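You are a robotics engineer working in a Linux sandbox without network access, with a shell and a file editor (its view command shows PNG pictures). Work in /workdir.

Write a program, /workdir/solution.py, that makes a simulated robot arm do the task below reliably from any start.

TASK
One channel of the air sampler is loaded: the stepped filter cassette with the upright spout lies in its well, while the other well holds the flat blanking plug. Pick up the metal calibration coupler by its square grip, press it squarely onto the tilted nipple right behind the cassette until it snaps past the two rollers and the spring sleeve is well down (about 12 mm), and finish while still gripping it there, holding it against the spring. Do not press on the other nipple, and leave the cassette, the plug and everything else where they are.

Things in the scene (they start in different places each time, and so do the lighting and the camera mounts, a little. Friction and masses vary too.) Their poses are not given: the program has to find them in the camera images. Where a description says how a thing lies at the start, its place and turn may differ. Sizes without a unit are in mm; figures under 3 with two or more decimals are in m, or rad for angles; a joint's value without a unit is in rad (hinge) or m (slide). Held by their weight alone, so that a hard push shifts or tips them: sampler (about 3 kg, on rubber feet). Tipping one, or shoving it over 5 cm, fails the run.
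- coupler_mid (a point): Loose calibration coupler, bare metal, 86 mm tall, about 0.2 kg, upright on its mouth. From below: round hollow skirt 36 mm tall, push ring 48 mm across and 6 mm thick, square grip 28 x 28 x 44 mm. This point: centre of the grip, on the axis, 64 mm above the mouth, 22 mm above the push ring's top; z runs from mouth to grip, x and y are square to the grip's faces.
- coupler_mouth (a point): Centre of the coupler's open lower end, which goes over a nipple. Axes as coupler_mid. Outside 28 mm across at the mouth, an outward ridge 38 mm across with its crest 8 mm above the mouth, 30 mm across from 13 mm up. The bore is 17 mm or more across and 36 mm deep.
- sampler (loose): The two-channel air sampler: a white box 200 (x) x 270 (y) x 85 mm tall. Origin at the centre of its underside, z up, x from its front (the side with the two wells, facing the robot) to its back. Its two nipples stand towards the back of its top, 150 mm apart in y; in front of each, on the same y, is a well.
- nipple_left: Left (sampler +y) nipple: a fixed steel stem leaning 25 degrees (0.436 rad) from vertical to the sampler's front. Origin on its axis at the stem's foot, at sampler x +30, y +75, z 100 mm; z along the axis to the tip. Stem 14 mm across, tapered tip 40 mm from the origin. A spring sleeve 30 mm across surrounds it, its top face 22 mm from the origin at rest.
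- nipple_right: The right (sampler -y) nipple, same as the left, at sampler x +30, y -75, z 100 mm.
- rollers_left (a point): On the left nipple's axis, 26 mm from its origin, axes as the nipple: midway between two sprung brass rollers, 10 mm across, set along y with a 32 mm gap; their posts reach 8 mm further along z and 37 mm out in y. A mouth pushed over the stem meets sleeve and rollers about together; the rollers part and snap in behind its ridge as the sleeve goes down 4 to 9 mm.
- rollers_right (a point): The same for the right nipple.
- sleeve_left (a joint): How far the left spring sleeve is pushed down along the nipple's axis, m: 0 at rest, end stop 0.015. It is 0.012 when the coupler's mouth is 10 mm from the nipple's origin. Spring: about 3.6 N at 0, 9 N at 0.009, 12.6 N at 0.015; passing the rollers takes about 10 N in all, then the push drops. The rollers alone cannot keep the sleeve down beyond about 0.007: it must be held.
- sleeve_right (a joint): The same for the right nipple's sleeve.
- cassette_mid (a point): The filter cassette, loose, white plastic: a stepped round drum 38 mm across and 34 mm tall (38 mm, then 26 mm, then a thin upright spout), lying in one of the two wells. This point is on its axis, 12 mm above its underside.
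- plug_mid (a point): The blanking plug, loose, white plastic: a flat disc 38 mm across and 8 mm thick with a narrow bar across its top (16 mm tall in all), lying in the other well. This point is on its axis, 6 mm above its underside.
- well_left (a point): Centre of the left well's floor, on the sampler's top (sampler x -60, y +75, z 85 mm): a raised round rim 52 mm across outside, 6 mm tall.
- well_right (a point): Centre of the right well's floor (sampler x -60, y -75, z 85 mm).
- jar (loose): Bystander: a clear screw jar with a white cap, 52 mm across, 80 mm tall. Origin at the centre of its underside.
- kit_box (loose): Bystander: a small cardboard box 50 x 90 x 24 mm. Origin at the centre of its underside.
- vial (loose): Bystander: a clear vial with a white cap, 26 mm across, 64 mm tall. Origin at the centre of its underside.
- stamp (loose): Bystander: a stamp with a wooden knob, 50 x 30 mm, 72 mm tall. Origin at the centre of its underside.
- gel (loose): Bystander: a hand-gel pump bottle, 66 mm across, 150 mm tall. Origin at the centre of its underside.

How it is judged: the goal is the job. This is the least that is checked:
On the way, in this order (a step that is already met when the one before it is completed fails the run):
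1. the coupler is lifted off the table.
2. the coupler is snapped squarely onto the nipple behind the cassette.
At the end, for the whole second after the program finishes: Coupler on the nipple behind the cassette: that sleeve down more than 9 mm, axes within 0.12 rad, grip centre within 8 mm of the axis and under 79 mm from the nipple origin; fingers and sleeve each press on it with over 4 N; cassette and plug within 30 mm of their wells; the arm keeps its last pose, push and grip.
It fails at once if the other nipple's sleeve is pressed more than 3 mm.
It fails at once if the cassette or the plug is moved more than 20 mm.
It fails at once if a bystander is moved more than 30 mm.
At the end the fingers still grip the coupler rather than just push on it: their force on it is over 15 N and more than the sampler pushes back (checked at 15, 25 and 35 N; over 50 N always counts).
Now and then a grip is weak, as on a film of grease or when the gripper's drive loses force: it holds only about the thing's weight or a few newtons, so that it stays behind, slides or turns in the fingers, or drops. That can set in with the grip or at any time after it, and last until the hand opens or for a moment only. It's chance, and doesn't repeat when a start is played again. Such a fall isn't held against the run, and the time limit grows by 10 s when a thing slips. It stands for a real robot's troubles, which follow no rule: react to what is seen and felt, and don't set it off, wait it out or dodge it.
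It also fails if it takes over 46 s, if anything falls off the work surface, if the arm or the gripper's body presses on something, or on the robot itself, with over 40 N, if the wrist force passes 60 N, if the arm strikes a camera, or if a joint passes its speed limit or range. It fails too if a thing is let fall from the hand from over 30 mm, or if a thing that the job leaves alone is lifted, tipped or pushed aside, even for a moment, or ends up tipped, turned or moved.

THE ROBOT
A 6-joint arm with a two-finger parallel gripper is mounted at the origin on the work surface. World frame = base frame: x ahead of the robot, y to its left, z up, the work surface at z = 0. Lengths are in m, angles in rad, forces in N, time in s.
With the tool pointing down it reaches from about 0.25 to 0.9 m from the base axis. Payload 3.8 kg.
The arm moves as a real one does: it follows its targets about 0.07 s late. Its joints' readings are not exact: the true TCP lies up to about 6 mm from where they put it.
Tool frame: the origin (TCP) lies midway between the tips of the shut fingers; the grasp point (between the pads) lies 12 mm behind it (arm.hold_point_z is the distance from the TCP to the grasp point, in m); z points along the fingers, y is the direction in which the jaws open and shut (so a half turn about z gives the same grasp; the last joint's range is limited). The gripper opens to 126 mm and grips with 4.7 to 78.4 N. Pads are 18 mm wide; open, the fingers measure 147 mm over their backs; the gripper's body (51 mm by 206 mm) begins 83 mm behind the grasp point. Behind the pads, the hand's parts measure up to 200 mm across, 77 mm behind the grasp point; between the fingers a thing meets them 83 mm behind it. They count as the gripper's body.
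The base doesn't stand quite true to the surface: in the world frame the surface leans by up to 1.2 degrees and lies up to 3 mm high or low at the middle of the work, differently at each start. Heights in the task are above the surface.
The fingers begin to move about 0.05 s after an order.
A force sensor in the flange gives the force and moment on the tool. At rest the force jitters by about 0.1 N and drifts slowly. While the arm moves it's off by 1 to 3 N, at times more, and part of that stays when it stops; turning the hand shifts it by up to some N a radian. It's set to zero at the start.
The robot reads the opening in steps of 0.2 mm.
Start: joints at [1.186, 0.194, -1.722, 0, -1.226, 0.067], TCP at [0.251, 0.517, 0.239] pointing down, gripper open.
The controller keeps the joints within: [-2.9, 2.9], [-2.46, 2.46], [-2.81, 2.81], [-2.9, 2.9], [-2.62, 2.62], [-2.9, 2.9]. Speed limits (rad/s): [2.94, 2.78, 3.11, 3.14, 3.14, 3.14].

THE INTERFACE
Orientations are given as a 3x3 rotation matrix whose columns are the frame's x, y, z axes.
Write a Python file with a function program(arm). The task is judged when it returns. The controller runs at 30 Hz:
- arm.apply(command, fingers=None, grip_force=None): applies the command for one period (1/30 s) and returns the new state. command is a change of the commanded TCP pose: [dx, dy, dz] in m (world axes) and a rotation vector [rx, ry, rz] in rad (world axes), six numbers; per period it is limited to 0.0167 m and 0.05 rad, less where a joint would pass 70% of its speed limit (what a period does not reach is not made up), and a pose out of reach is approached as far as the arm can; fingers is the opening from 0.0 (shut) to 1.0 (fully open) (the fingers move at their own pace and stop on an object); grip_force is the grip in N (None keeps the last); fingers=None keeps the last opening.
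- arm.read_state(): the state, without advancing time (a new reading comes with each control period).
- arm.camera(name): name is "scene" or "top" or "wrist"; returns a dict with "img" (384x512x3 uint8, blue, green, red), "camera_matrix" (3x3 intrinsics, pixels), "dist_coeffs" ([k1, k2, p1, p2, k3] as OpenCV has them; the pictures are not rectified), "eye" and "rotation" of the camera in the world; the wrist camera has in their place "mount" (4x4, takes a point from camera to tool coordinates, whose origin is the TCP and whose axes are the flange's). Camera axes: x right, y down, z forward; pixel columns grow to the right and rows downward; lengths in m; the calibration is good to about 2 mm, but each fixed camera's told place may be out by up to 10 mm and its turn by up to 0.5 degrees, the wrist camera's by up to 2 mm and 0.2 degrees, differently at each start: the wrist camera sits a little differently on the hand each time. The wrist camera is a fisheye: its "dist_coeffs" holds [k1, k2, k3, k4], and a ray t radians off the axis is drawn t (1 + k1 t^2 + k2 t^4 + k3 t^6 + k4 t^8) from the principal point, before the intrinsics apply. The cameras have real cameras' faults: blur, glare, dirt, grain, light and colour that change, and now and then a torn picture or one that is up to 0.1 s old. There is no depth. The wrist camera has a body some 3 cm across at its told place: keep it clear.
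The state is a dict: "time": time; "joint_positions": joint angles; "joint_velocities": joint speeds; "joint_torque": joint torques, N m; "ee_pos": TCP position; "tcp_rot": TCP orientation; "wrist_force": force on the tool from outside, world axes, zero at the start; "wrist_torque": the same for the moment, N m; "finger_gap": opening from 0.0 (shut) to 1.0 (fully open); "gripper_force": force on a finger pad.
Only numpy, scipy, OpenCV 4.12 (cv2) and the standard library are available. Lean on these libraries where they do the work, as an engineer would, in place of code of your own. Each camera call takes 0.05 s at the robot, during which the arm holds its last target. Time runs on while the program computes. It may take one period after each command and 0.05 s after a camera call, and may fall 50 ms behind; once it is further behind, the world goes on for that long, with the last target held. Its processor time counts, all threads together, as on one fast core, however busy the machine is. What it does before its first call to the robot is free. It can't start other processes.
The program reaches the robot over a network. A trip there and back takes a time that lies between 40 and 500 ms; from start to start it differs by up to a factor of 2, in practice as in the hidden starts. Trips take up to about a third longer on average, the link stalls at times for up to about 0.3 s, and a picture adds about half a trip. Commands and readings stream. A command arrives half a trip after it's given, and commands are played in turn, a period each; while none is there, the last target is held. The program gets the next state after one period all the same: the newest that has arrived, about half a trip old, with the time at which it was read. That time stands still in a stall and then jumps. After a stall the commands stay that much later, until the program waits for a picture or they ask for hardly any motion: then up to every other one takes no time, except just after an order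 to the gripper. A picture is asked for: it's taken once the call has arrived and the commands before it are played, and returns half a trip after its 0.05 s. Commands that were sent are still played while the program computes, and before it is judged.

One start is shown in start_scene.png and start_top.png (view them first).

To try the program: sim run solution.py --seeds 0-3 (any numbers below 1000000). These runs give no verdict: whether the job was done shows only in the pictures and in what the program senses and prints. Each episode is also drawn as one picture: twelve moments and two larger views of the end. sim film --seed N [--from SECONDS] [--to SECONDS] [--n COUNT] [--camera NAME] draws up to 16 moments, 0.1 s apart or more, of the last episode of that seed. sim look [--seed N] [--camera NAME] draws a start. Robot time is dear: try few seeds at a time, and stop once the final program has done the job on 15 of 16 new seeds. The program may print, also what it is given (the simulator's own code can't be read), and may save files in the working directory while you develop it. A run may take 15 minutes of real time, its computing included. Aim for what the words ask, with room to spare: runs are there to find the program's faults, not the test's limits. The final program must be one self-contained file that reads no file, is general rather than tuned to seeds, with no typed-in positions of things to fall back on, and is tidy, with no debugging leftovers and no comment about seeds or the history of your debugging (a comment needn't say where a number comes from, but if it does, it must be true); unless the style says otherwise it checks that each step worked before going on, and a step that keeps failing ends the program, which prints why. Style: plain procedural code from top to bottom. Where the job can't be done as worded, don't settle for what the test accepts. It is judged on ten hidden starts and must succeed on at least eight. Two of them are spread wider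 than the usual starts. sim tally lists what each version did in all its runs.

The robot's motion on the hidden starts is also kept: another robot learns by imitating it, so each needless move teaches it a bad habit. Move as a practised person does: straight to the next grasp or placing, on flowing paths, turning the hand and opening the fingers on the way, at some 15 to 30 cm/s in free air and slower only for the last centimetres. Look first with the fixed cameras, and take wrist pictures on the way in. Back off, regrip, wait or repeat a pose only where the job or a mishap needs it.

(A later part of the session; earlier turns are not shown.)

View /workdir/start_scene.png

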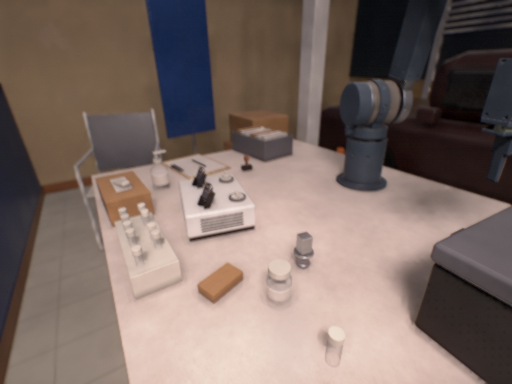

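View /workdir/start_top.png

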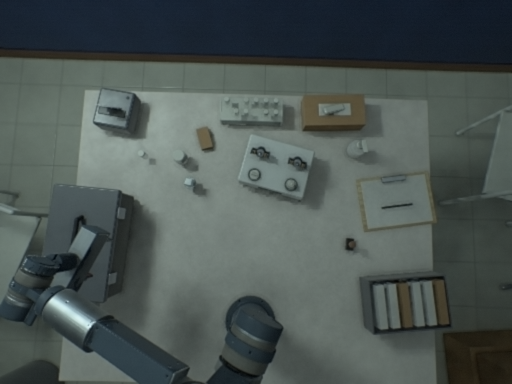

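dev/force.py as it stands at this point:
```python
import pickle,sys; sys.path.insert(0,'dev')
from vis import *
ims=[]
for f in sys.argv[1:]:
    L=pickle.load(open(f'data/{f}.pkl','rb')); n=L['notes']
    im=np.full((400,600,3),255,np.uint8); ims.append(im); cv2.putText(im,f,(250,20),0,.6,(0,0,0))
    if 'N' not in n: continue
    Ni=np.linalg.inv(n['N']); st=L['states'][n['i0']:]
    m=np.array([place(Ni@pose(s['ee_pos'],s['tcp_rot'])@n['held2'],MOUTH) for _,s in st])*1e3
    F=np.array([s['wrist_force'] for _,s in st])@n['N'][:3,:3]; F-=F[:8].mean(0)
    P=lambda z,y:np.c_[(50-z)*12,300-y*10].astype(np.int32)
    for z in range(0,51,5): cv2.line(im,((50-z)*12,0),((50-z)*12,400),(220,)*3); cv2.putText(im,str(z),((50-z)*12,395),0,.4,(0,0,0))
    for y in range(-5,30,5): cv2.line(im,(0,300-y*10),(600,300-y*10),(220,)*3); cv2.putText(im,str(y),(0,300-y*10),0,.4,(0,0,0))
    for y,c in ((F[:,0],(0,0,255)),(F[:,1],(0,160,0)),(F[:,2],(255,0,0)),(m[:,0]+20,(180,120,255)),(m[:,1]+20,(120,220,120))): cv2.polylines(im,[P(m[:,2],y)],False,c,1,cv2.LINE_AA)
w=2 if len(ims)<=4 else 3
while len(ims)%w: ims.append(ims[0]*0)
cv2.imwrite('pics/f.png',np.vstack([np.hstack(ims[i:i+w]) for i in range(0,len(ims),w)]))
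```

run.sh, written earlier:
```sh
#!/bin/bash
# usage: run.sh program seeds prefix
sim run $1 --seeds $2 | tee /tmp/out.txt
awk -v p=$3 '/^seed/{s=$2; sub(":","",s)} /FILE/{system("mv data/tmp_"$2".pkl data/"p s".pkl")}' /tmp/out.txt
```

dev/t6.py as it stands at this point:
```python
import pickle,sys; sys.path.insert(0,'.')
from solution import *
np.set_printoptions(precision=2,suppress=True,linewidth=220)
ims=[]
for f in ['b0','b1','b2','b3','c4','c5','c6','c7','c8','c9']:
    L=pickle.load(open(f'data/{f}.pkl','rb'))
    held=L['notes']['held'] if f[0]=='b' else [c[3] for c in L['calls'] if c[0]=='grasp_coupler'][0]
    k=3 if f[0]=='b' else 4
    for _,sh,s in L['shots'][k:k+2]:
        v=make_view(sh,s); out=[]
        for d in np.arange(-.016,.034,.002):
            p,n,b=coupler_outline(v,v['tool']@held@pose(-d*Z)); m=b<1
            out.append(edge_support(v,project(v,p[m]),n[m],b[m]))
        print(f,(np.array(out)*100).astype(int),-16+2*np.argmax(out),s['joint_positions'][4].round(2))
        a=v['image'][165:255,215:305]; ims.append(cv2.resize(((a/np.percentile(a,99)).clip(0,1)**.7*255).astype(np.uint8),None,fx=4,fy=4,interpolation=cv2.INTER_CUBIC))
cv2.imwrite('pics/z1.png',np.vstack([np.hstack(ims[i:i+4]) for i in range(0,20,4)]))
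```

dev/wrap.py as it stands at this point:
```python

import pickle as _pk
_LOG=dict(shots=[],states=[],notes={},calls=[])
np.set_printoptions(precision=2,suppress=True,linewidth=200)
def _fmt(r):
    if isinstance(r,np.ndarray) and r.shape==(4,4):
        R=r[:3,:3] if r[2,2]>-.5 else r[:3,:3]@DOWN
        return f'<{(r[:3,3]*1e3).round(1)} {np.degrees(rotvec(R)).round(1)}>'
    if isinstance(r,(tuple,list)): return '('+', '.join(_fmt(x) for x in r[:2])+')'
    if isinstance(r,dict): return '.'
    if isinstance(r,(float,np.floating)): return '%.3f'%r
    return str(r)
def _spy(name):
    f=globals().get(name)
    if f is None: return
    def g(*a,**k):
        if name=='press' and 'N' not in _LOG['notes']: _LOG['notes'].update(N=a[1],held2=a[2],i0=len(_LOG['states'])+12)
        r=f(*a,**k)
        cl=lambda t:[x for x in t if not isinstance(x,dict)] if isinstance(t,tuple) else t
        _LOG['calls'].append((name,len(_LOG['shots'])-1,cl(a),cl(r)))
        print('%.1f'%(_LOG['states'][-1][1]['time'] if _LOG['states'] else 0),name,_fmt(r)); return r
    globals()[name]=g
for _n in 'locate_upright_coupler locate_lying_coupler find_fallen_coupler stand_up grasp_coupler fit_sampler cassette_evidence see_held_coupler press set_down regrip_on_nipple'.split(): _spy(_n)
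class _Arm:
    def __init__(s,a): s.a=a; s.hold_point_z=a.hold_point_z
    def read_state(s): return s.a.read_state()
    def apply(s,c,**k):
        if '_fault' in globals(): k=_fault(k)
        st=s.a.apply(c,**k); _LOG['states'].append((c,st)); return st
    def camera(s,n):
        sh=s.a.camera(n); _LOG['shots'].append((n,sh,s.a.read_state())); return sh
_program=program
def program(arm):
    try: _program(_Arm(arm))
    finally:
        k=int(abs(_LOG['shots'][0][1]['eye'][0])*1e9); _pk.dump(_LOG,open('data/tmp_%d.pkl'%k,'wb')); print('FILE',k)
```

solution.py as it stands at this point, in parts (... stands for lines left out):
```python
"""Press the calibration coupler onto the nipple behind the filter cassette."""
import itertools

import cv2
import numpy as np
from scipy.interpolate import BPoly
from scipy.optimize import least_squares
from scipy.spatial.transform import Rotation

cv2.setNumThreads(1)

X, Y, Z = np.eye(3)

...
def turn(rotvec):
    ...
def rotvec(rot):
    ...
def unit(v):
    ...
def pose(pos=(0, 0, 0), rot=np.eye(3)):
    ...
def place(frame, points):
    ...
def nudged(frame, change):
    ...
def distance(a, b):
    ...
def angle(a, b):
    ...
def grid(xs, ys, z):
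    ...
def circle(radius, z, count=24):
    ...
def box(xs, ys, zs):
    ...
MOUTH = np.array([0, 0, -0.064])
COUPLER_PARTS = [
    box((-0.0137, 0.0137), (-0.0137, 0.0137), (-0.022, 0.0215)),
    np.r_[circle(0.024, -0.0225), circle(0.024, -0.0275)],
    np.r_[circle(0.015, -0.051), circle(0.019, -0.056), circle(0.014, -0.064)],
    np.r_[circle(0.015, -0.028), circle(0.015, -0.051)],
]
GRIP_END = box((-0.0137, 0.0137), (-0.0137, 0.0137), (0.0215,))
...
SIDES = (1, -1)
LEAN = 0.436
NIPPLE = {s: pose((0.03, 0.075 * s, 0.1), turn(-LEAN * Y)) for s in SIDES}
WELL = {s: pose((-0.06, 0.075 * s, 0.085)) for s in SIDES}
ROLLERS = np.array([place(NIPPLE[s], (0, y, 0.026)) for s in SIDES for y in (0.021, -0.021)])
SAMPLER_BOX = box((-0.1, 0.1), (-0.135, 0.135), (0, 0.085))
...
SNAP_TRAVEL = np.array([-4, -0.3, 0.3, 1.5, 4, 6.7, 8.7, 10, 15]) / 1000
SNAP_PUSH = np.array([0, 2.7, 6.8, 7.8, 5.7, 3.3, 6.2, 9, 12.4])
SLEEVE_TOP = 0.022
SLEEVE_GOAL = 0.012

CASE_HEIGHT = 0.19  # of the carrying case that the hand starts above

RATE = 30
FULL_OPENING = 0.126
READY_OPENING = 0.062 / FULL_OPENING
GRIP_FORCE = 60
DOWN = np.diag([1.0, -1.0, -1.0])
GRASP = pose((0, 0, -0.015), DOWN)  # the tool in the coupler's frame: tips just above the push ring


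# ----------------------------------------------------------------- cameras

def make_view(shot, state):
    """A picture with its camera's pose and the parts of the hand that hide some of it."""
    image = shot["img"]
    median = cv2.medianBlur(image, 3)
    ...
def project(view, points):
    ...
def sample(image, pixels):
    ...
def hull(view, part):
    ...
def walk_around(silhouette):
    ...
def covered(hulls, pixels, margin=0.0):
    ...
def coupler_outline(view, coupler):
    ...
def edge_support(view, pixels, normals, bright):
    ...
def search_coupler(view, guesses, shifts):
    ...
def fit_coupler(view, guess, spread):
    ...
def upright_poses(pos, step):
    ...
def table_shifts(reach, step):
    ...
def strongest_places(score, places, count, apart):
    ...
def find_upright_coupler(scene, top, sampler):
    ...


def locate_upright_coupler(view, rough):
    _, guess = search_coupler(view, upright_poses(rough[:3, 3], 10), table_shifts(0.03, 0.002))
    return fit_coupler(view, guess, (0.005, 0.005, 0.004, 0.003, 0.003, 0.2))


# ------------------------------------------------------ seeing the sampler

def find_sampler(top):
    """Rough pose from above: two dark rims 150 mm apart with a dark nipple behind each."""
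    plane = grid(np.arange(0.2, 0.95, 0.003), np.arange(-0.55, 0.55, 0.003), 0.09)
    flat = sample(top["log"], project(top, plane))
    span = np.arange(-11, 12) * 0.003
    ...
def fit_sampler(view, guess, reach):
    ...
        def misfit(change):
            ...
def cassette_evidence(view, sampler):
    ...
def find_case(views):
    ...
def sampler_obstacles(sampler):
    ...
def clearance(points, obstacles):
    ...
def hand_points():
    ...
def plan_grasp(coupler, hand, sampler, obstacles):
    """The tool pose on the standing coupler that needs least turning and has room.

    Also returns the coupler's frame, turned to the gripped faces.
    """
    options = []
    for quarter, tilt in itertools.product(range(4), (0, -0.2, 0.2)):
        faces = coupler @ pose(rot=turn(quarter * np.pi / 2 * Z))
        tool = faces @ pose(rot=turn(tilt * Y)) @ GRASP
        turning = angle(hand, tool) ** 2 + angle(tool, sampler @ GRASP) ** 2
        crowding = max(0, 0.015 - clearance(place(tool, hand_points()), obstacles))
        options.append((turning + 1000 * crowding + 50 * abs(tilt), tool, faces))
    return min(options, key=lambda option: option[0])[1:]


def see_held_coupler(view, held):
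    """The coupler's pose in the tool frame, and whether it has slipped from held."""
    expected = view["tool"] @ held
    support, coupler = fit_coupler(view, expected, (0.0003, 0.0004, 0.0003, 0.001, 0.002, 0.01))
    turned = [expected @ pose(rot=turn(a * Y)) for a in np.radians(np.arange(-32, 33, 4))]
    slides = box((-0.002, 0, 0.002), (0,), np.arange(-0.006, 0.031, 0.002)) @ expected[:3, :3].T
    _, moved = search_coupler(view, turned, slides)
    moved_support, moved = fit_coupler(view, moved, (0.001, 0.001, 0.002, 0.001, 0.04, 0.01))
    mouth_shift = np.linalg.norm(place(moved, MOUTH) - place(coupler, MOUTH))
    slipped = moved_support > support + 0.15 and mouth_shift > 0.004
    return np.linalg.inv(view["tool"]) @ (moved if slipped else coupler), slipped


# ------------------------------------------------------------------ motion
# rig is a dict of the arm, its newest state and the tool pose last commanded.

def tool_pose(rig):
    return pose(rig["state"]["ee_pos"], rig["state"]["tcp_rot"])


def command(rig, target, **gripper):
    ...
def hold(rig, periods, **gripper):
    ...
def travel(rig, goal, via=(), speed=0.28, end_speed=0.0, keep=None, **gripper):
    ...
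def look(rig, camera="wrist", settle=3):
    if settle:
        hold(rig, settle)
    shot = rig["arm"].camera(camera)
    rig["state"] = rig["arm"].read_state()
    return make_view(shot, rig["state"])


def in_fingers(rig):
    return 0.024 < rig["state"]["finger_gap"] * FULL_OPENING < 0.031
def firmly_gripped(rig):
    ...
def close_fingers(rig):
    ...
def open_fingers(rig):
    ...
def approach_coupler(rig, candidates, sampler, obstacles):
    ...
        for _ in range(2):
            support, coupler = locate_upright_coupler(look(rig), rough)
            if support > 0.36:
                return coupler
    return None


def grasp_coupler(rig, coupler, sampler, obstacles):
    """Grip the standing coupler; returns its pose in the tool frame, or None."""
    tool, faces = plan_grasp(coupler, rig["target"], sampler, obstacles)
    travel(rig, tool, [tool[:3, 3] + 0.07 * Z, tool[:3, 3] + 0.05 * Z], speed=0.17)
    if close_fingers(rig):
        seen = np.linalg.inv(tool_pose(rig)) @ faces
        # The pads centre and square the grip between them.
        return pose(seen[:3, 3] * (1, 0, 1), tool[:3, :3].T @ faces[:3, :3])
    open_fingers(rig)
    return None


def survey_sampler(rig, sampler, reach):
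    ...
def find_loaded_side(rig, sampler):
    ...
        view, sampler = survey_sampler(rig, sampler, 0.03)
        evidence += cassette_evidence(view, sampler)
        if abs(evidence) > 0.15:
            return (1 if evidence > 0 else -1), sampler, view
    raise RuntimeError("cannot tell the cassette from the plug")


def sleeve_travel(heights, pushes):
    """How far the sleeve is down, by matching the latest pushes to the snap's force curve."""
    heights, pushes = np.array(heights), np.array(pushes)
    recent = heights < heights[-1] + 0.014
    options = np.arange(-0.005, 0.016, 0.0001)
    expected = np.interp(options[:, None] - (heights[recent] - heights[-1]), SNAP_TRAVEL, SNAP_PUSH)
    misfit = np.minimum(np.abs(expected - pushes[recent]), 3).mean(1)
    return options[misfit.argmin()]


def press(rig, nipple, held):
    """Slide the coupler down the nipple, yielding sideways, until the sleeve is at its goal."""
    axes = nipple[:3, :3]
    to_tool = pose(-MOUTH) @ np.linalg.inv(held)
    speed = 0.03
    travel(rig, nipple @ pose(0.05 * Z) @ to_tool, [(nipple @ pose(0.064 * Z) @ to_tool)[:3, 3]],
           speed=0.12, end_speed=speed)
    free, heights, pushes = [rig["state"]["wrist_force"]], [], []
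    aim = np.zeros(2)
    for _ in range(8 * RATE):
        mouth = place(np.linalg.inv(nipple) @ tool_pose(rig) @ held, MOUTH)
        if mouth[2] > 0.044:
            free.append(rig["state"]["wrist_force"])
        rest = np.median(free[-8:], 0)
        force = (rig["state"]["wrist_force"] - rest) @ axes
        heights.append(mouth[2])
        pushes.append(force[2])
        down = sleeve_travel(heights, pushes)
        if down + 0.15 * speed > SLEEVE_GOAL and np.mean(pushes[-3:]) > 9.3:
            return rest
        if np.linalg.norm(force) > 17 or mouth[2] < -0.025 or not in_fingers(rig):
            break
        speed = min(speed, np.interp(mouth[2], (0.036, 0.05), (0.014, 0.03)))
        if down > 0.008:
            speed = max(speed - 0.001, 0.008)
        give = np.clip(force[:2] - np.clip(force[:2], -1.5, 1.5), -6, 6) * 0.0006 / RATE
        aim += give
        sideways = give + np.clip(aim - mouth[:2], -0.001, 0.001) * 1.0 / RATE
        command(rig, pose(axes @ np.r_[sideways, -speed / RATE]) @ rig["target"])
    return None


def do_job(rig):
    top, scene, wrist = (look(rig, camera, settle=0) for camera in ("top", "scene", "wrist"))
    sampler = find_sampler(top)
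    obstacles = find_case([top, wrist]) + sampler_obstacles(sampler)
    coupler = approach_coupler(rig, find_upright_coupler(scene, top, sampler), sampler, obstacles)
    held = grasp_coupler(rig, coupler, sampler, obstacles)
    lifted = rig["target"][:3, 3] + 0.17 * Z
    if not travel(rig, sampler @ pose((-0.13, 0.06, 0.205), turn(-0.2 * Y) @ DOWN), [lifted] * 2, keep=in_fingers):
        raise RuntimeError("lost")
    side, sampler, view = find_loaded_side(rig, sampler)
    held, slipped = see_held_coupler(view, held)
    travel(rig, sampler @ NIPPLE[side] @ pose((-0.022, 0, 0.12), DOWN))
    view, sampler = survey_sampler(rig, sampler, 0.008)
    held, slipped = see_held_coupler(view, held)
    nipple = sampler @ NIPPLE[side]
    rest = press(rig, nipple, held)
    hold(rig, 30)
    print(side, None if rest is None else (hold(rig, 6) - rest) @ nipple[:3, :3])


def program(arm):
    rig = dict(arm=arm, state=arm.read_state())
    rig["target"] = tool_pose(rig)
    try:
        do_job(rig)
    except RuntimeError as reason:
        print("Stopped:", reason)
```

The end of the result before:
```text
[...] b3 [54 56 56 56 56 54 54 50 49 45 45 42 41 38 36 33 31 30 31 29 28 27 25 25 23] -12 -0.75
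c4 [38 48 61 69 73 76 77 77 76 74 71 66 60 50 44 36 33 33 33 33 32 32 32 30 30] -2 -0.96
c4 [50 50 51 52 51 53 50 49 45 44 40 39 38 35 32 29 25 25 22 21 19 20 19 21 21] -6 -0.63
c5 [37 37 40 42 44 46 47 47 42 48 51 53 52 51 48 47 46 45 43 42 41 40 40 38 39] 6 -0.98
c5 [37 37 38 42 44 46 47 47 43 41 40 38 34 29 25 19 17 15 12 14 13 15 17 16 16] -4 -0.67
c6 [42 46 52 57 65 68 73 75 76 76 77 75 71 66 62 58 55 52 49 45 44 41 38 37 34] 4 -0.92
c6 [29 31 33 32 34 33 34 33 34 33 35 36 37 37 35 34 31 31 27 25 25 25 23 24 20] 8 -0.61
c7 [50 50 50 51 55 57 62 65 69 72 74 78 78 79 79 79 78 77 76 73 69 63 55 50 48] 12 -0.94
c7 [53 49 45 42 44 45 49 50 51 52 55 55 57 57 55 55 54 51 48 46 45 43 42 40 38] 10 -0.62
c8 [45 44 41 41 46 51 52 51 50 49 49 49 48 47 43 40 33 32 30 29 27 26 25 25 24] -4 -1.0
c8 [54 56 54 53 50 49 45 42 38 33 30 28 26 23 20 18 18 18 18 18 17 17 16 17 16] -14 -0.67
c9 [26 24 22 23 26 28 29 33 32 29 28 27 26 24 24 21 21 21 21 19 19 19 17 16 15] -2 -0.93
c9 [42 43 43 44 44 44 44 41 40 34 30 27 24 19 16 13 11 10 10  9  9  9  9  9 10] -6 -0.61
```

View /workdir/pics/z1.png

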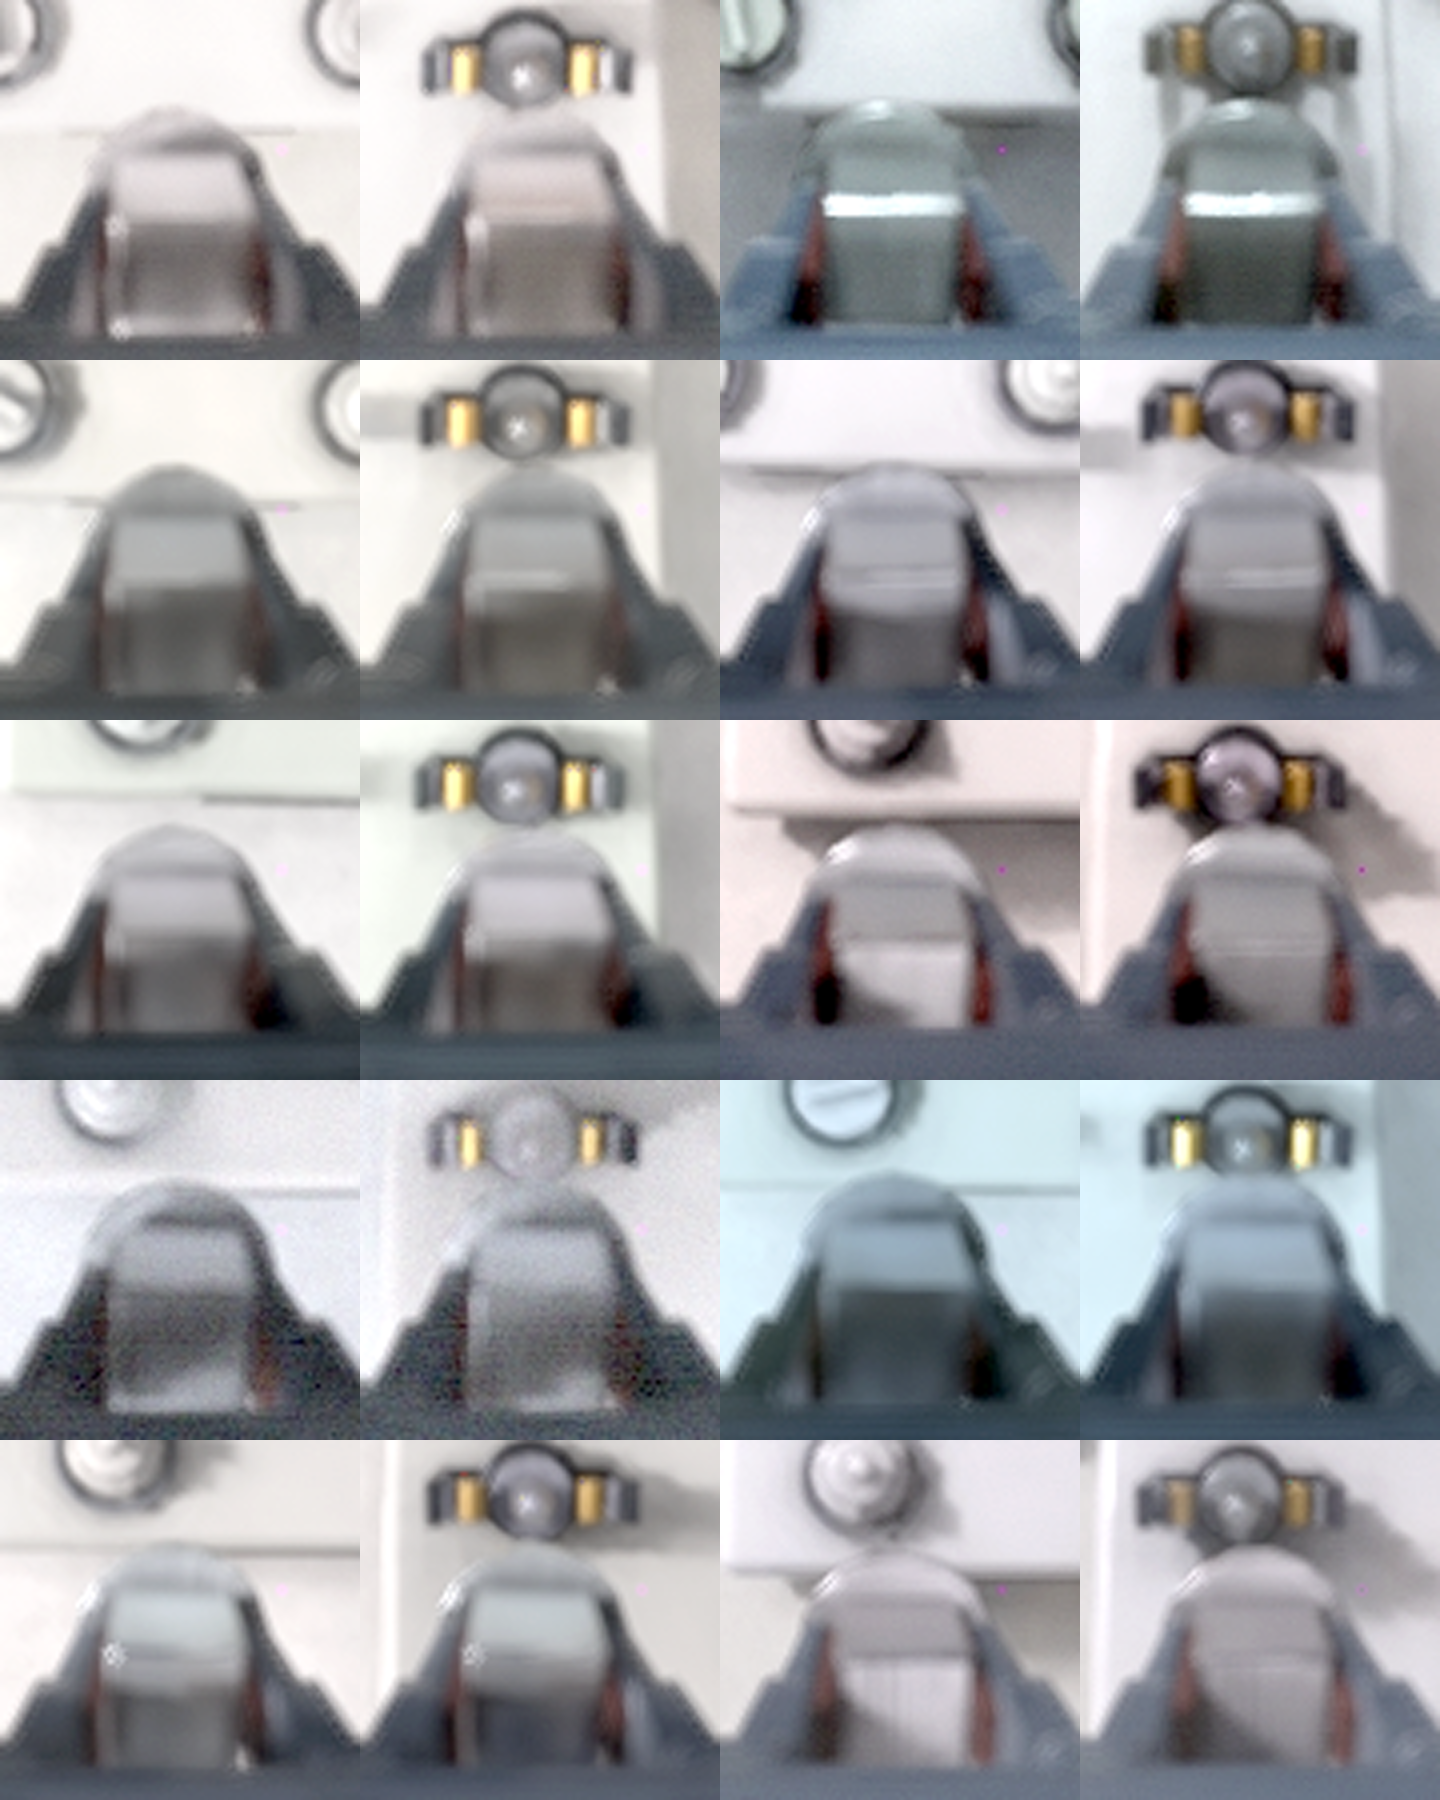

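```bash
cd /workdir; python3 - <<'E'
s=open('solution.py').read()
a=s.index("def see_held_coupler"); b=s.index("# ------------------------------------------------------------------ motion")
s=s[:a]+s[b:]
s=s.replace('''# ------------------------------------------------------ seeing the sampler''','''def refine_held(view, held):
    """Correct the coupler's sideways place in the tool frame from its outline."""
    support, coupler = fit_coupler(view, view["tool"] @ held, (4e-4, 4e-4, 1e-4, 1e-3, 1e-3, 1e-2))
    seen = np.linalg.inv(view["tool"]) @ coupler
    trust = np.interp(support, (0.3, 0.6), (0, 0.6))
    return pose(trust * np.clip((seen - held)[:3, 3], -0.002, 0.002)) @ held


def slide_in_fingers(view, held):
    """How far the coupler has slid out, from the near edge of the grip's end; 0 if it has not."""
    slides = np.arange(-0.02, 0.034, 0.001)
    edge = np.linspace((0.0135, -0.009, 0.0215), (0.0135, 0.009, 0.0215), 19)
    lines = place(view["tool"] @ held, edge - slides[:, None, None] * Z)
    rise = np.gradient(sample(view["log"], project(view, lines)).mean(1))
    sharpness = np.abs(rise - gaussian_filter1d(rise, 5))
    at_home = sharpness[(slides > -0.011) & (slides < 0.007)].max()
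    elsewhere = sharpness * ((slides > 0.008) & (slides < 0.026))
    return slides[elsewhere.argmax()] if elsewhere.max() > 1.5 * at_home + 0.001 else 0.0


# ------------------------------------------------------ seeing the sampler''')
s=s.replace("from scipy.optimize","from scipy.ndimage import gaussian_filter1d\nfrom scipy.optimize")
s=s.replace("(0, -0.2, 0.2)","(0, -0.17, 0.17)")
s=s.replace('''    rig["state"] = rig["arm"].read_state()
    return make_view''','''    rig["state"] = rig["arm"].read_state()
    at_rest = np.abs(rig["state"]["joint_velocities"]).max() < 0.02
    reached = tool_pose(rig)
    if at_rest and (distance(reached, rig["target"]) > 0.008 or angle(reached, rig["target"]) > 0.03):
        rig["target"] = reached  # the controller has cut commands short
    return make_view''')
a=s.index("def sleeve_travel"); b=s.index("def program")
s=s[:a]+'''def sleeve_travel(heights, pushes):
    """How far the sleeve is down, if the latest pushes follow the snap's force curve; else 0."""
    heights, pushes = np.array(heights), np.array(pushes)
    recent = heights < heights[-1] + 0.014
    options = np.arange(-0.005, 0.016, 0.0001)
    expected = np.interp(options[:, None] - (heights[recent] - heights[-1]), SNAP_TRAVEL, SNAP_PUSH)
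    error = expected - pushes[recent]
    error -= np.clip(error.mean(1, keepdims=True), -1.5, 1.5)  # the sensor's offset and friction
    misfit = np.minimum(np.abs(error), 3).mean(1)
    return options[misfit.argmin()] if misfit.min() < 1.0 else 0.0


def has_snapped(pushes):
    """Whether the push has risen over the rollers and then dropped."""
    smooth = gaussian_filter1d(pushes, 1)
    peak = np.maximum.accumulate(smooth)
    return np.any((peak > 5.5) & (smooth < peak - 2))


def mouth_on_nipple(rig, nipple, held):
    return place(np.linalg.inv(nipple) @ tool_pose(rig) @ held, MOUTH)


def back_off(rig, nipple, length, speed=0.1):
    travel(rig, pose(length * nipple[:3, 2]) @ rig["target"], speed=speed)


def line_up(rig, nipple, held):
    """Curve in to just above the stem's tip, ending still on the move along the axis."""
    near, far = (nipple @ pose(z * Z - MOUTH) @ np.linalg.inv(held) for z in (0.053, 0.063))
    travel(rig, near, [far[:3, 3]] * 2, speed=0.1, end_speed=ENTRY_SPEED)


def press(rig, nipple, held, rest=None):
    """Push the coupler down the nipple, yielding sideways, until the sleeve is at its goal.

    rest is the wrist force with the coupler hanging free; it is given only when the
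    coupler has snapped on already. Returns that force on success, else None.
    """
    axes = nipple[:3, :3]
    latched = rest is not None
    speed = CREEP_SPEED if latched else ENTRY_SPEED
    aim = mouth_on_nipple(rig, nipple, held)[:2] if latched else np.zeros(2)
    free, heights, pushes = [], [], []
    for _ in range(7 * RATE):
        mouth = mouth_on_nipple(rig, nipple, held)
        wrist = rig["state"]["wrist_force"]
        if not latched and (rest is None or mouth[2] > 0.046
                            or (mouth[2] > 0.032 and np.linalg.norm(wrist - rest) < 1.5)):
            free.append(wrist)
            rest = np.median(free[-20:], 0)
        force = (wrist - rest) @ axes
        heights.append(mouth[2])
        pushes.append(force[2])
        push, down = np.mean(pushes[-3:]), sleeve_travel(heights, pushes)
        snapped = latched or (mouth[2] < 0.02 and has_snapped(pushes))
        if snapped and (push > 10.3 or (push > 7 and down + RUN_ON * speed > SLEEVE_GOAL)):
            hold(rig, 6)
            push = (hold(rig, 4) - rest) @ axes[:, 2]
            if push > 16:  # on the end stop
                back_off(rig, nipple, 0.004)
                hold(rig, 6)
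                push = (hold(rig, 4) - rest) @ axes[:, 2]
            if push > 8:
                return rest
        elif np.linalg.norm(force) > 14.5 or mouth[2] < -0.02 or not in_fingers(rig):
            break
        speed = min(speed, np.interp(mouth[2], (0.034, 0.052), (0.014, ENTRY_SPEED)))
        if snapped:
            speed = max(speed - 0.001, CREEP_SPEED)
        give = np.clip(force[:2] - np.clip(force[:2], -1.5, 1.5), -6, 6) * 0.0006 / RATE
        aim += give
        sideways = give + np.clip(aim - mouth[:2], -0.001, 0.001) / RATE
        command(rig, pose(axes @ np.r_[sideways, -speed / RATE]) @ rig["target"])
    return None


def regrip_on_nipple(rig, nipple):
    """Leave the coupler in the rollers for a moment and take a fresh grip."""
    back_off(rig, nipple, 0.007)
    open_fingers(rig)
    return close_fingers(rig)


def set_down(rig, spot, held, slide):
    """Stand the coupler back where it came from, feeling for the table, and let go."""
    tool = pose((slide + 0.012) * Z) @ spot @ np.linalg.inv(held)
    height = max(rig["target"][2, 3], tool[2, 3])
    if np.linalg.norm((tool - rig["target"])[:2, 3]) > 0.04:
        height = 0.225 + slide
    via = [np.r_[frame[:2, 3], height] for frame in (rig["target"], tool, tool)]
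    if not travel(rig, tool, via, end_speed=0.015, keep=in_fingers):
        return
    forces = []
    for _ in range(3 * RATE):
        forces.append(rig["state"]["wrist_force"][2])
        if forces[-1] > np.median(forces) + 4 or rig["target"][2, 3] < tool[2, 3] - slide - 0.013:
            break
        command(rig, pose(-0.015 / RATE * Z) @ rig["target"])
    command(rig, pose(0.003 * Z) @ rig["target"], fingers=READY_OPENING)


def carry_and_press(rig, sampler, held):
    """One try with the coupler in hand. Returns what went wrong, or None when it is done."""
    spot = tool_pose(rig) @ held
    overlook = sampler @ pose((-0.13, 0.06, 0.21), turn(-0.2 * Y) @ DOWN)
    if not travel(rig, overlook, [rig["target"][:3, 3] + 0.175 * Z] * 2, keep=firmly_gripped):
        if not in_fingers(rig):
            return "the coupler slipped out of the fingers"
        set_down(rig, spot, held, 0.012)
        return "the grip went weak"

    side, sampler, view = find_loaded_side(rig, sampler)
    slide = slide_in_fingers(view, held)
    if in_fingers(rig) and not slide:
        held = refine_held(view, held)
        travel(rig, sampler @ NIPPLE[side] @ pose((-0.022, 0, 0.122), DOWN), keep=in_fingers)
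        view, sampler = survey_sampler(rig, sampler, 0.008)
        slide = slide_in_fingers(view, held)
    if not in_fingers(rig):
        return "the coupler slipped out of the fingers"
    if slide:
        set_down(rig, spot, held, slide)
        return "the coupler slid in the fingers"

    held = refine_held(view, held)
    nipple = sampler @ NIPPLE[side]
    line_up(rig, nipple, held)
    rest = press(rig, nipple, held)
    for _ in range(2):
        if rest is not None and not firmly_gripped(rig):
            rest = press(rig, nipple, held, rest) if regrip_on_nipple(rig, nipple) else None
    if rest is not None and firmly_gripped(rig):
        return None

    command(rig, pose(0.004 * nipple[:3, 2]) @ rig["target"])
    back_off(rig, nipple, 0.07 - mouth_on_nipple(rig, nipple, held)[2])
    if in_fingers(rig):
        set_down(rig, spot, held, slide_in_fingers(look(rig), held))
    return "the coupler did not snap on"


def do_job(rig):
    for _ in range(4):
        top, scene, wrist = (look(rig, name, settle=0) for name in ("top", "scene", "wrist"))
        sampler = find_sampler(top)
        if sampler is not None:
            break
    else:
        raise RuntimeError("the sampler is not to be seen")
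    obstacles = find_case([top, wrist]) + sampler_obstacles(sampler)
    candidates = find_upright_coupler(scene, top, sampler)

    for _ in range(4):
        coupler = approach_coupler(rig, candidates, sampler, obstacles)
        if coupler is None:
            raise RuntimeError("no standing coupler is to be seen")
        held = grasp_coupler(rig, coupler, sampler, obstacles)
        trouble = "the grasp failed" if held is None else carry_and_press(rig, sampler, held)
        if trouble is None:
            print("The coupler is snapped on and held against the spring.")
            return
        print("Trouble:", trouble)
        open_fingers(rig)
        candidates = [coupler]
    raise RuntimeError("gave up after four tries: " + trouble)


'''+s[b:]
s=s.replace("GRIP_FORCE = 60\n","GRIP_FORCE = 60\nENTRY_SPEED = 0.03\nCREEP_SPEED = 0.008\nRUN_ON = 0.2  # s for which the arm goes on after the reading on which it is told to stop\n")
open('solution.py','w').write(s)
E
sed -i 's/see_held_coupler/refine_held slide_in_fingers/; s/\])+12)/]))/' dev/wrap.py
cat > dev/t6.py <<'E'
import pickle,sys; sys.path.insert(0,'.')
from solution import *
for f in ['b0','b1','b2','b3','c4','c5','c6','c7','c8','c9']:
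    L=pickle.load(open(f'data/{f}.pkl','rb')); n=L['notes']
    held=L['notes']['held'] if f[0]=='b' else [c[3] for c in L['calls'] if c[0]=='grasp_coupler'][0]
    k=3 if f[0]=='b' else 4
    print(f,[[round(1e3*slide_in_fingers(make_view(sh,s),held@pose(d*Z))) for d in (-.004,0,.003,.01,.015,.02)] for _,sh,s in L['shots'][k:k+2]],end=' ')
    Ni=np.linalg.inv(n['N']); st=L['states'][n['i0']:]
    m=np.array([place(Ni@pose(s['ee_pos'],s['tcp_rot'])@n['held2'],MOUTH)[2] for _,s in st])
    F=np.array([s['wrist_force'] for _,s in st])@n['N'][:3,2]; F-=np.median(F[(m>.034)&(m<.046)])
    for i in range(5,len(m)):
        d=sleeve_travel(m[:i],F[:i])
        if has_snapped(F[:i]) and m[i]<.02 and (d>.0104 or F[i-3:i].mean()>10.3): print('stop d=%.1f F=%.1f true=%.1f'%(d*1e3,F[i-1],15-1e3*(m[i-1]-m[np.argmax(F>14)])));break
    else: print('no snap')
E
python3 dev/t6.py
```

```text
b0 [[0, 0, 0, 0, 0, 12], [0, 0, 0, 0, 0, 12]] stop d=10.7 F=9.4 true=10.2
b1 [[0, 0, 0, 0, 10, 15], [0, 0, 0, 0, 10, 15]] stop d=10.4 F=8.9 true=9.9
b2 [[0, 0, 0, 0, 0, 11], [0, 0, 0, 0, 0, 10]] stop d=10.4 F=9.3 true=10.0
b3 [[0, 0, 0, 0, 0, 0], [0, 0, 0, 0, 0, 0]] stop d=10.5 F=9.1 true=10.0
c4 [[0, 0, 0, 9, 14, 19], [0, 0, 0, 0, 12, 17]] no snap
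c5 [[0, 0, 0, 0, 9, 14], [0, 0, 0, 0, 0, 0]] no snap
c6 [[0, 0, 0, 0, 0, 0], [0, 0, 0, 0, 0, 0]] no snap
c7 [[0, 0, 0, 10, 15, 20], [0, 0, 0, 10, 15, 20]] no snap
c8 [[0, 0, 0, 0, 0, 0], [0, 0, 0, 0, 0, 0]] stop d=0.0 F=10.4 true=68.5
c9 [[0, 0, 0, 0, 11, 16], [0, 0, 0, 0, 0, 12]] stop d=0.0 F=13.2 true=14.8
```

```bash
cd /workdir; python3 - <<'E'
s=open('solution.py').read()
def rep(a,b):
    global s
    assert a in s,a
    s=s.replace(a,b)
rep("(0.0135, -0.009, 0.0215), (0.0135, 0.009","(0.0122, -0.009, 0.0215), (0.0122, 0.009")
rep("(slides > -0.011)","(slides > -0.008)")
rep('''def has_snapped(pushes):
    """Whether the push has risen over the rollers and then dropped."""
    smooth = gaussian_filter1d(pushes, 1)
    peak = np.maximum.accumulate(smooth)
    return np.any((peak > 5.5) & (smooth < peak - 2))''','''def has_snapped(forces):
    """Whether a push mainly along the axis has risen over the rollers and then dropped."""
    x, y, push = gaussian_filter1d(forces, 1, axis=0).T
    peak = np.maximum.accumulate(push * (np.hypot(x, y) < 0.85 * push))
    return np.any((peak > 5.5) & (push < peak - 2))''')
rep("free, heights, pushes = [], [], []","free, heights, forces = [], [], []")
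rep("        pushes.append(force[2])\n","        forces.append(force)\n        pushes = np.array(forces)[:, 2]\n")
rep("snapped = latched or (mouth[2] < 0.02 and has_snapped(pushes))","snapped = latched or (has_snapped(forces) and (mouth[2] < SLEEVE_TOP or down > 0.004))")
rep('''def regrip_on_nipple(rig, nipple):
    """Leave the coupler in the rollers for a moment and take a fresh grip."""
    back_off(rig, nipple, 0.007)
    open_fingers(rig)
''','''def regrip_on_nipple(rig, nipple, held):
    """Let the coupler sit square in the rollers for a moment and take a fresh grip."""
    back_off(rig, nipple, 0.007)
    open_fingers(rig)
    aside = mouth_on_nipple(rig, nipple, held) * (1, 1, 0)
    travel(rig, pose(-nipple[:3, :3] @ aside) @ rig["target"])
''')
rep('''        if rest is not None and not firmly_gripped(rig):
            rest = press(rig, nipple, held, rest) if regrip_on_nipple(rig, nipple) else None''','''        askew = abs(mouth_on_nipple(rig, nipple, held)[0]) > 0.0045
        if rest is not None and (askew or not firmly_gripped(rig)):
            rest = press(rig, nipple, held, rest) if regrip_on_nipple(rig, nipple, held) else None''')
open('solution.py','w').write(s)
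w=open('dev/wrap.py').read().replace("len(_LOG['states'])+12","len(_LOG['states'])")
w=w.replace("    finally:\n","""    finally:
        c=[c for c in _LOG['calls'] if c[0]=='press']
        if c and c[-1][3] is not None:
            N,h=c[-1][2][:2]; st=[s for _,s in _LOG['states'][-90:]]
            m=np.array([mouth_on_nipple(dict(state=s),N,h) for s in st]); F=np.array([s['wrist_force']-c[-1][3] for s in st])@N[:3,:3]
            print('END sleeve %.1f'%(1e3*sleeve_travel(m[:,2],F[:,2])),'mouth',m[-1]*1e3,'F',F[-4:].mean(0),'grip %.0f'%st[-1]['gripper_force'])
""")
open('dev/wrap.py','w').write(w)
E
python3 dev/t6.py;  cat solution.py dev/wrap.py > dev/p3.py; dev/run.sh dev/p3.py 8-13 d | grep -v drawn; python3 dev/force.py d{8..13}
```

View /workdir/pics/f.png

```text
b0 [[0, 0, 0, 0, 10, 15], [0, 0, 0, 0, 10, 15]] seed 8: ran (12.61 s, 0.42 s of it while the program computed)
  peaks (forces smoothed over 0.04 s; joint_speed as a share of its limit): {'wrist_N': 8.29, 'joint_speed': 0.3}
  printed:
    2.2 locate_upright_coupler (0.468, <[312.3 321.9  63.1] [-0.1  0.  12.3]>)
    4.0 grasp_coupler <[ -0.3   0.  -14.9] [0. 0. 0.]>
    6.1 fit_sampler <[503.5 -21.3  -5.2] [0.1 0.  9.5]>
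    6.1 cassette_evidence 0.899
    6.1 slide_in_fingers 0.000
    6.1 refine_held <[ -0.2  -0.1 -14.9] [0. 0. 0.]>
    7.1 fit_sampler <[503.5 -21.6  -4.5] [0.1 0.  9.4]>
    7.1 slide_in_fingers 0.000
    7.1 refine_held <[ -0.2  -0.  -14.9] [0. 0. 0.]>
    11.0 press [-1.98  3.88 -4.07]
    The coupler is snapped on and held against the spring.
    END sleeve 12.1 mouth [ 0.16 -0.36 11.  ] F [-1.35 -0.63 10.16] grip 59
    FILE 369136107
seed 9: ran (12.8 s, 0.42 s of it while the program computed)
  peaks (forces smoothed over 0.04 s; joint_speed as a share of its limit): {'wrist_N': 8.39, 'joint_speed': 0.32}
  printed:
    2.7 locate_upright_coupler (0.560, <[548.5 342.1  57.8] [-0.   0.2 73. ]>)
    4.4 grasp_coupler <[ -0.3   0.  -15.2] [0. 0. 0.]>
    6.6 fit_sampler <[653.1 -43.8  -6.3] [0.1 0.  9.5]>
    6.6 cassette_evidence 0.619
    6.6 slide_in_fingers 0.000
    6.6 refine_held <[ -0.5  -0.  -15.2] [0. 0. 0.]>
    7.5 fit_sampler <[653.4 -41.8  -7.8] [-0.  -0.   9.3]>
    7.5 slide_in_fingers 0.000
    7.5 refine_held <[ -0.6  -0.  -15.2] [0. 0. 0.]>
    11.4 press [-1.98 -1.62 -2.72]
    The coupler is snapped on and held against the spring.
    END sleeve 11.8 mouth [ 0.52  0.49 11.2 ] F [-1.02 -2.64 10.53] grip 60
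    FILE 359839701
seed 10: ran (13.26 s, 0.41 s of it while the program computed)
  peaks (forces smoothed over 0.04 s; joint_speed as a share of its limit): {'wrist_N': 9.44, 'joint_speed': 0.23}
  printed:
    2.2 locate_upright_coupler (0.486, <[367.1 318.2  65.1] [ 0.  -0.1 33. ]>)
    3.8 grasp_coupler <[ -0.9   0.  -14.5] [0. 0. 0.]>
    6.2 fit_sampler <[ 611.4 -159.6   -7.1] [  0.1  -0.  -12.4]>
    6.2 cassette_evidence -0.662
    6.2 slide_in_fingers 0.000
    6.2 refine_held <[ -0.5  -0.7 -14.5] [0. 0. 0.]>
    7.6 fit_sampler <[ 612.2 -158.    -7.8] [  0.3  -0.  -12. ]>
    7.6 slide_in_fingers 0.000
    7.6 refine_held <[ -0.4  -0.8 -14.5] [0. 0. 0.]>
    11.9 press [ 1.71  0.97 -1.94]
    The coupler is snapped on and held against the spring.
    END sleeve 13.3 mouth [ 0.29 -0.05  8.08] F [-0.92 -0.5  10.89] grip 60
    FILE 384346859
seed 11: ran (18.58 s, 0.48 s of it while the program computed)
  peaks (forces smoothed over 0.04 s; joint_speed as a share of its limit): {'wrist_N': 9.02, 'joint_speed': 0.27}
  printed:
    2.7 locate_upright_coupler (0.615, <[525.2 309.8  61. ] [-0.2  0.   3.3]>)
    4.4 grasp_coupler <[ -1.    0.  -12.9] [0. 0. 0.]>
    7.0 set_down None
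    Trouble: the grip went weak
    8.2 locate_upright_coupler (0.628, <[524.1 311.7  57.8] [-0.2  0.   5.3]>)
    9.8 grasp_coupler <[  0.1   0.  -15. ] [0. 0. 0.]>
    12.3 fit_sampler <[ 617.2 -205.7   -5.7] [ -0.1   0.  -16.4]>
    12.3 cassette_evidence 0.751
    12.3 slide_in_fingers 0.000
    12.3 refine_held <[  0.3   0.4 -15. ] [0. 0. 0.]>
    13.3 fit_sampler <[ 618.1 -205.4   -6. ] [ -0.2   0.  -16.4]>
    13.3 slide_in_fingers 0.000
    13.3 refine_held <[  0.2   0.6 -15. ] [0. 0. 0.]>
    17.2 press [-2.51  1.77 -2.15]
    The coupler is snapped on and held against the spring.
    END sleeve 12.6 mouth [ 0.66  0.46 11.67] F [-1.47 -1.97  9.93] grip 59
    FILE 320244718
seed 12: ran (12.59 s, 0.38 s of it while the program computed)
  peaks (forces smoothed over 0.04 s; joint_speed as a share of its limit): {'wrist_N': 7.57, 'joint_speed': 0.27}
  printed:
    2.3 locate_upright_coupler (0.494, <[389.2 359.8  60.9] [-0.1  0.1 21.4]>)
    4.0 grasp_coupler <[  0.2   0.  -15.3] [0. 0. 0.]>
    6.2 fit_sampler <[498.2 -77.6  -1.7] [ -0.1   0.  -11.2]>
    6.2 cassette_evidence -0.623
    6.2 slide_in_fingers 0.000
    6.2 refine_held <[ -0.2  -0.1 -15.3] [0. 0. 0.]>
    7.5 fit_sampler <[499.5 -74.9  -1.4] [  0.1  -0.  -11.2]>
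    7.5 slide_in_fingers 0.000
    7.5 refine_held <[ -0.2  -0.2 -15.3] [0. 0. 0.]>
    11.2 press [ 0.41  1.14 -2.55]
    The coupler is snapped on and held against the spring.
    END sleeve 11.9 mouth [-0.07 -0.72 13.87] F [ 0.59  1.22 10.01] grip 59
    FILE 325195023
seed 13: ran (12.46 s, 0.38 s of it while the program computed)
  peaks (forces smoothed over 0.04 s; joint_speed as a share of its limit): {'wrist_N': 8.09, 'joint_speed': 0.26}
  printed:
    2.1 locate_upright_coupler (0.486, <[348.7 353.4  64.4] [-0.   0.  13.6]>)
    3.5 grasp_coupler <[  0.4  -0.  -15.6] [0. 0. 0.]>
    5.8 fit_sampler <[643.4 -37.1  -6.5] [-0.1  0.  -8.6]>
    5.8 cassette_evidence -0.850
    5.8 slide_in_fingers 0.000
    5.8 refine_held <[  0.4   0.  -15.6] [0. 0. 0.]>
    7.0 fit_sampler <[643.8 -35.4  -6.5] [ 0.3 -0.  -8.5]>
    7.0 slide_in_fingers 0.000
    7.0 refine_held <[  0.4   0.  -15.6] [0. 0. 0.]>
    11.1 press [ 0.65  2.2  -2.24]
    The coupler is snapped on and held against the spring.
    END sleeve 11.5 mouth [0.16 0.55 9.66] F [-0.7  -0.54  9.65] grip 60
    FILE 378509671
6 run
Traceback (most recent call last):
  File "/workdir/dev/t6.py", line 13, in <module>
    if has_snapped(F[:i]) and m[i]<.02 and (d>.0104 or F[i-3:i].mean()>10.3): print('stop d=%.1f F=%.1f true=%.1f'%(d*1e3,F[i-1],15-1e3*(m[i-1]-m[np.argmax(F>14)])));break
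       ~~~~~~~~~~~^^^^^^^
  File "/workdir/solution.py", line 611, in has_snapped
    x, y, push = gaussian_filter1d(forces, 1, axis=0).T
    ^^^^^^^^^^
ValueError: too many values to unpack (expected 3)
```

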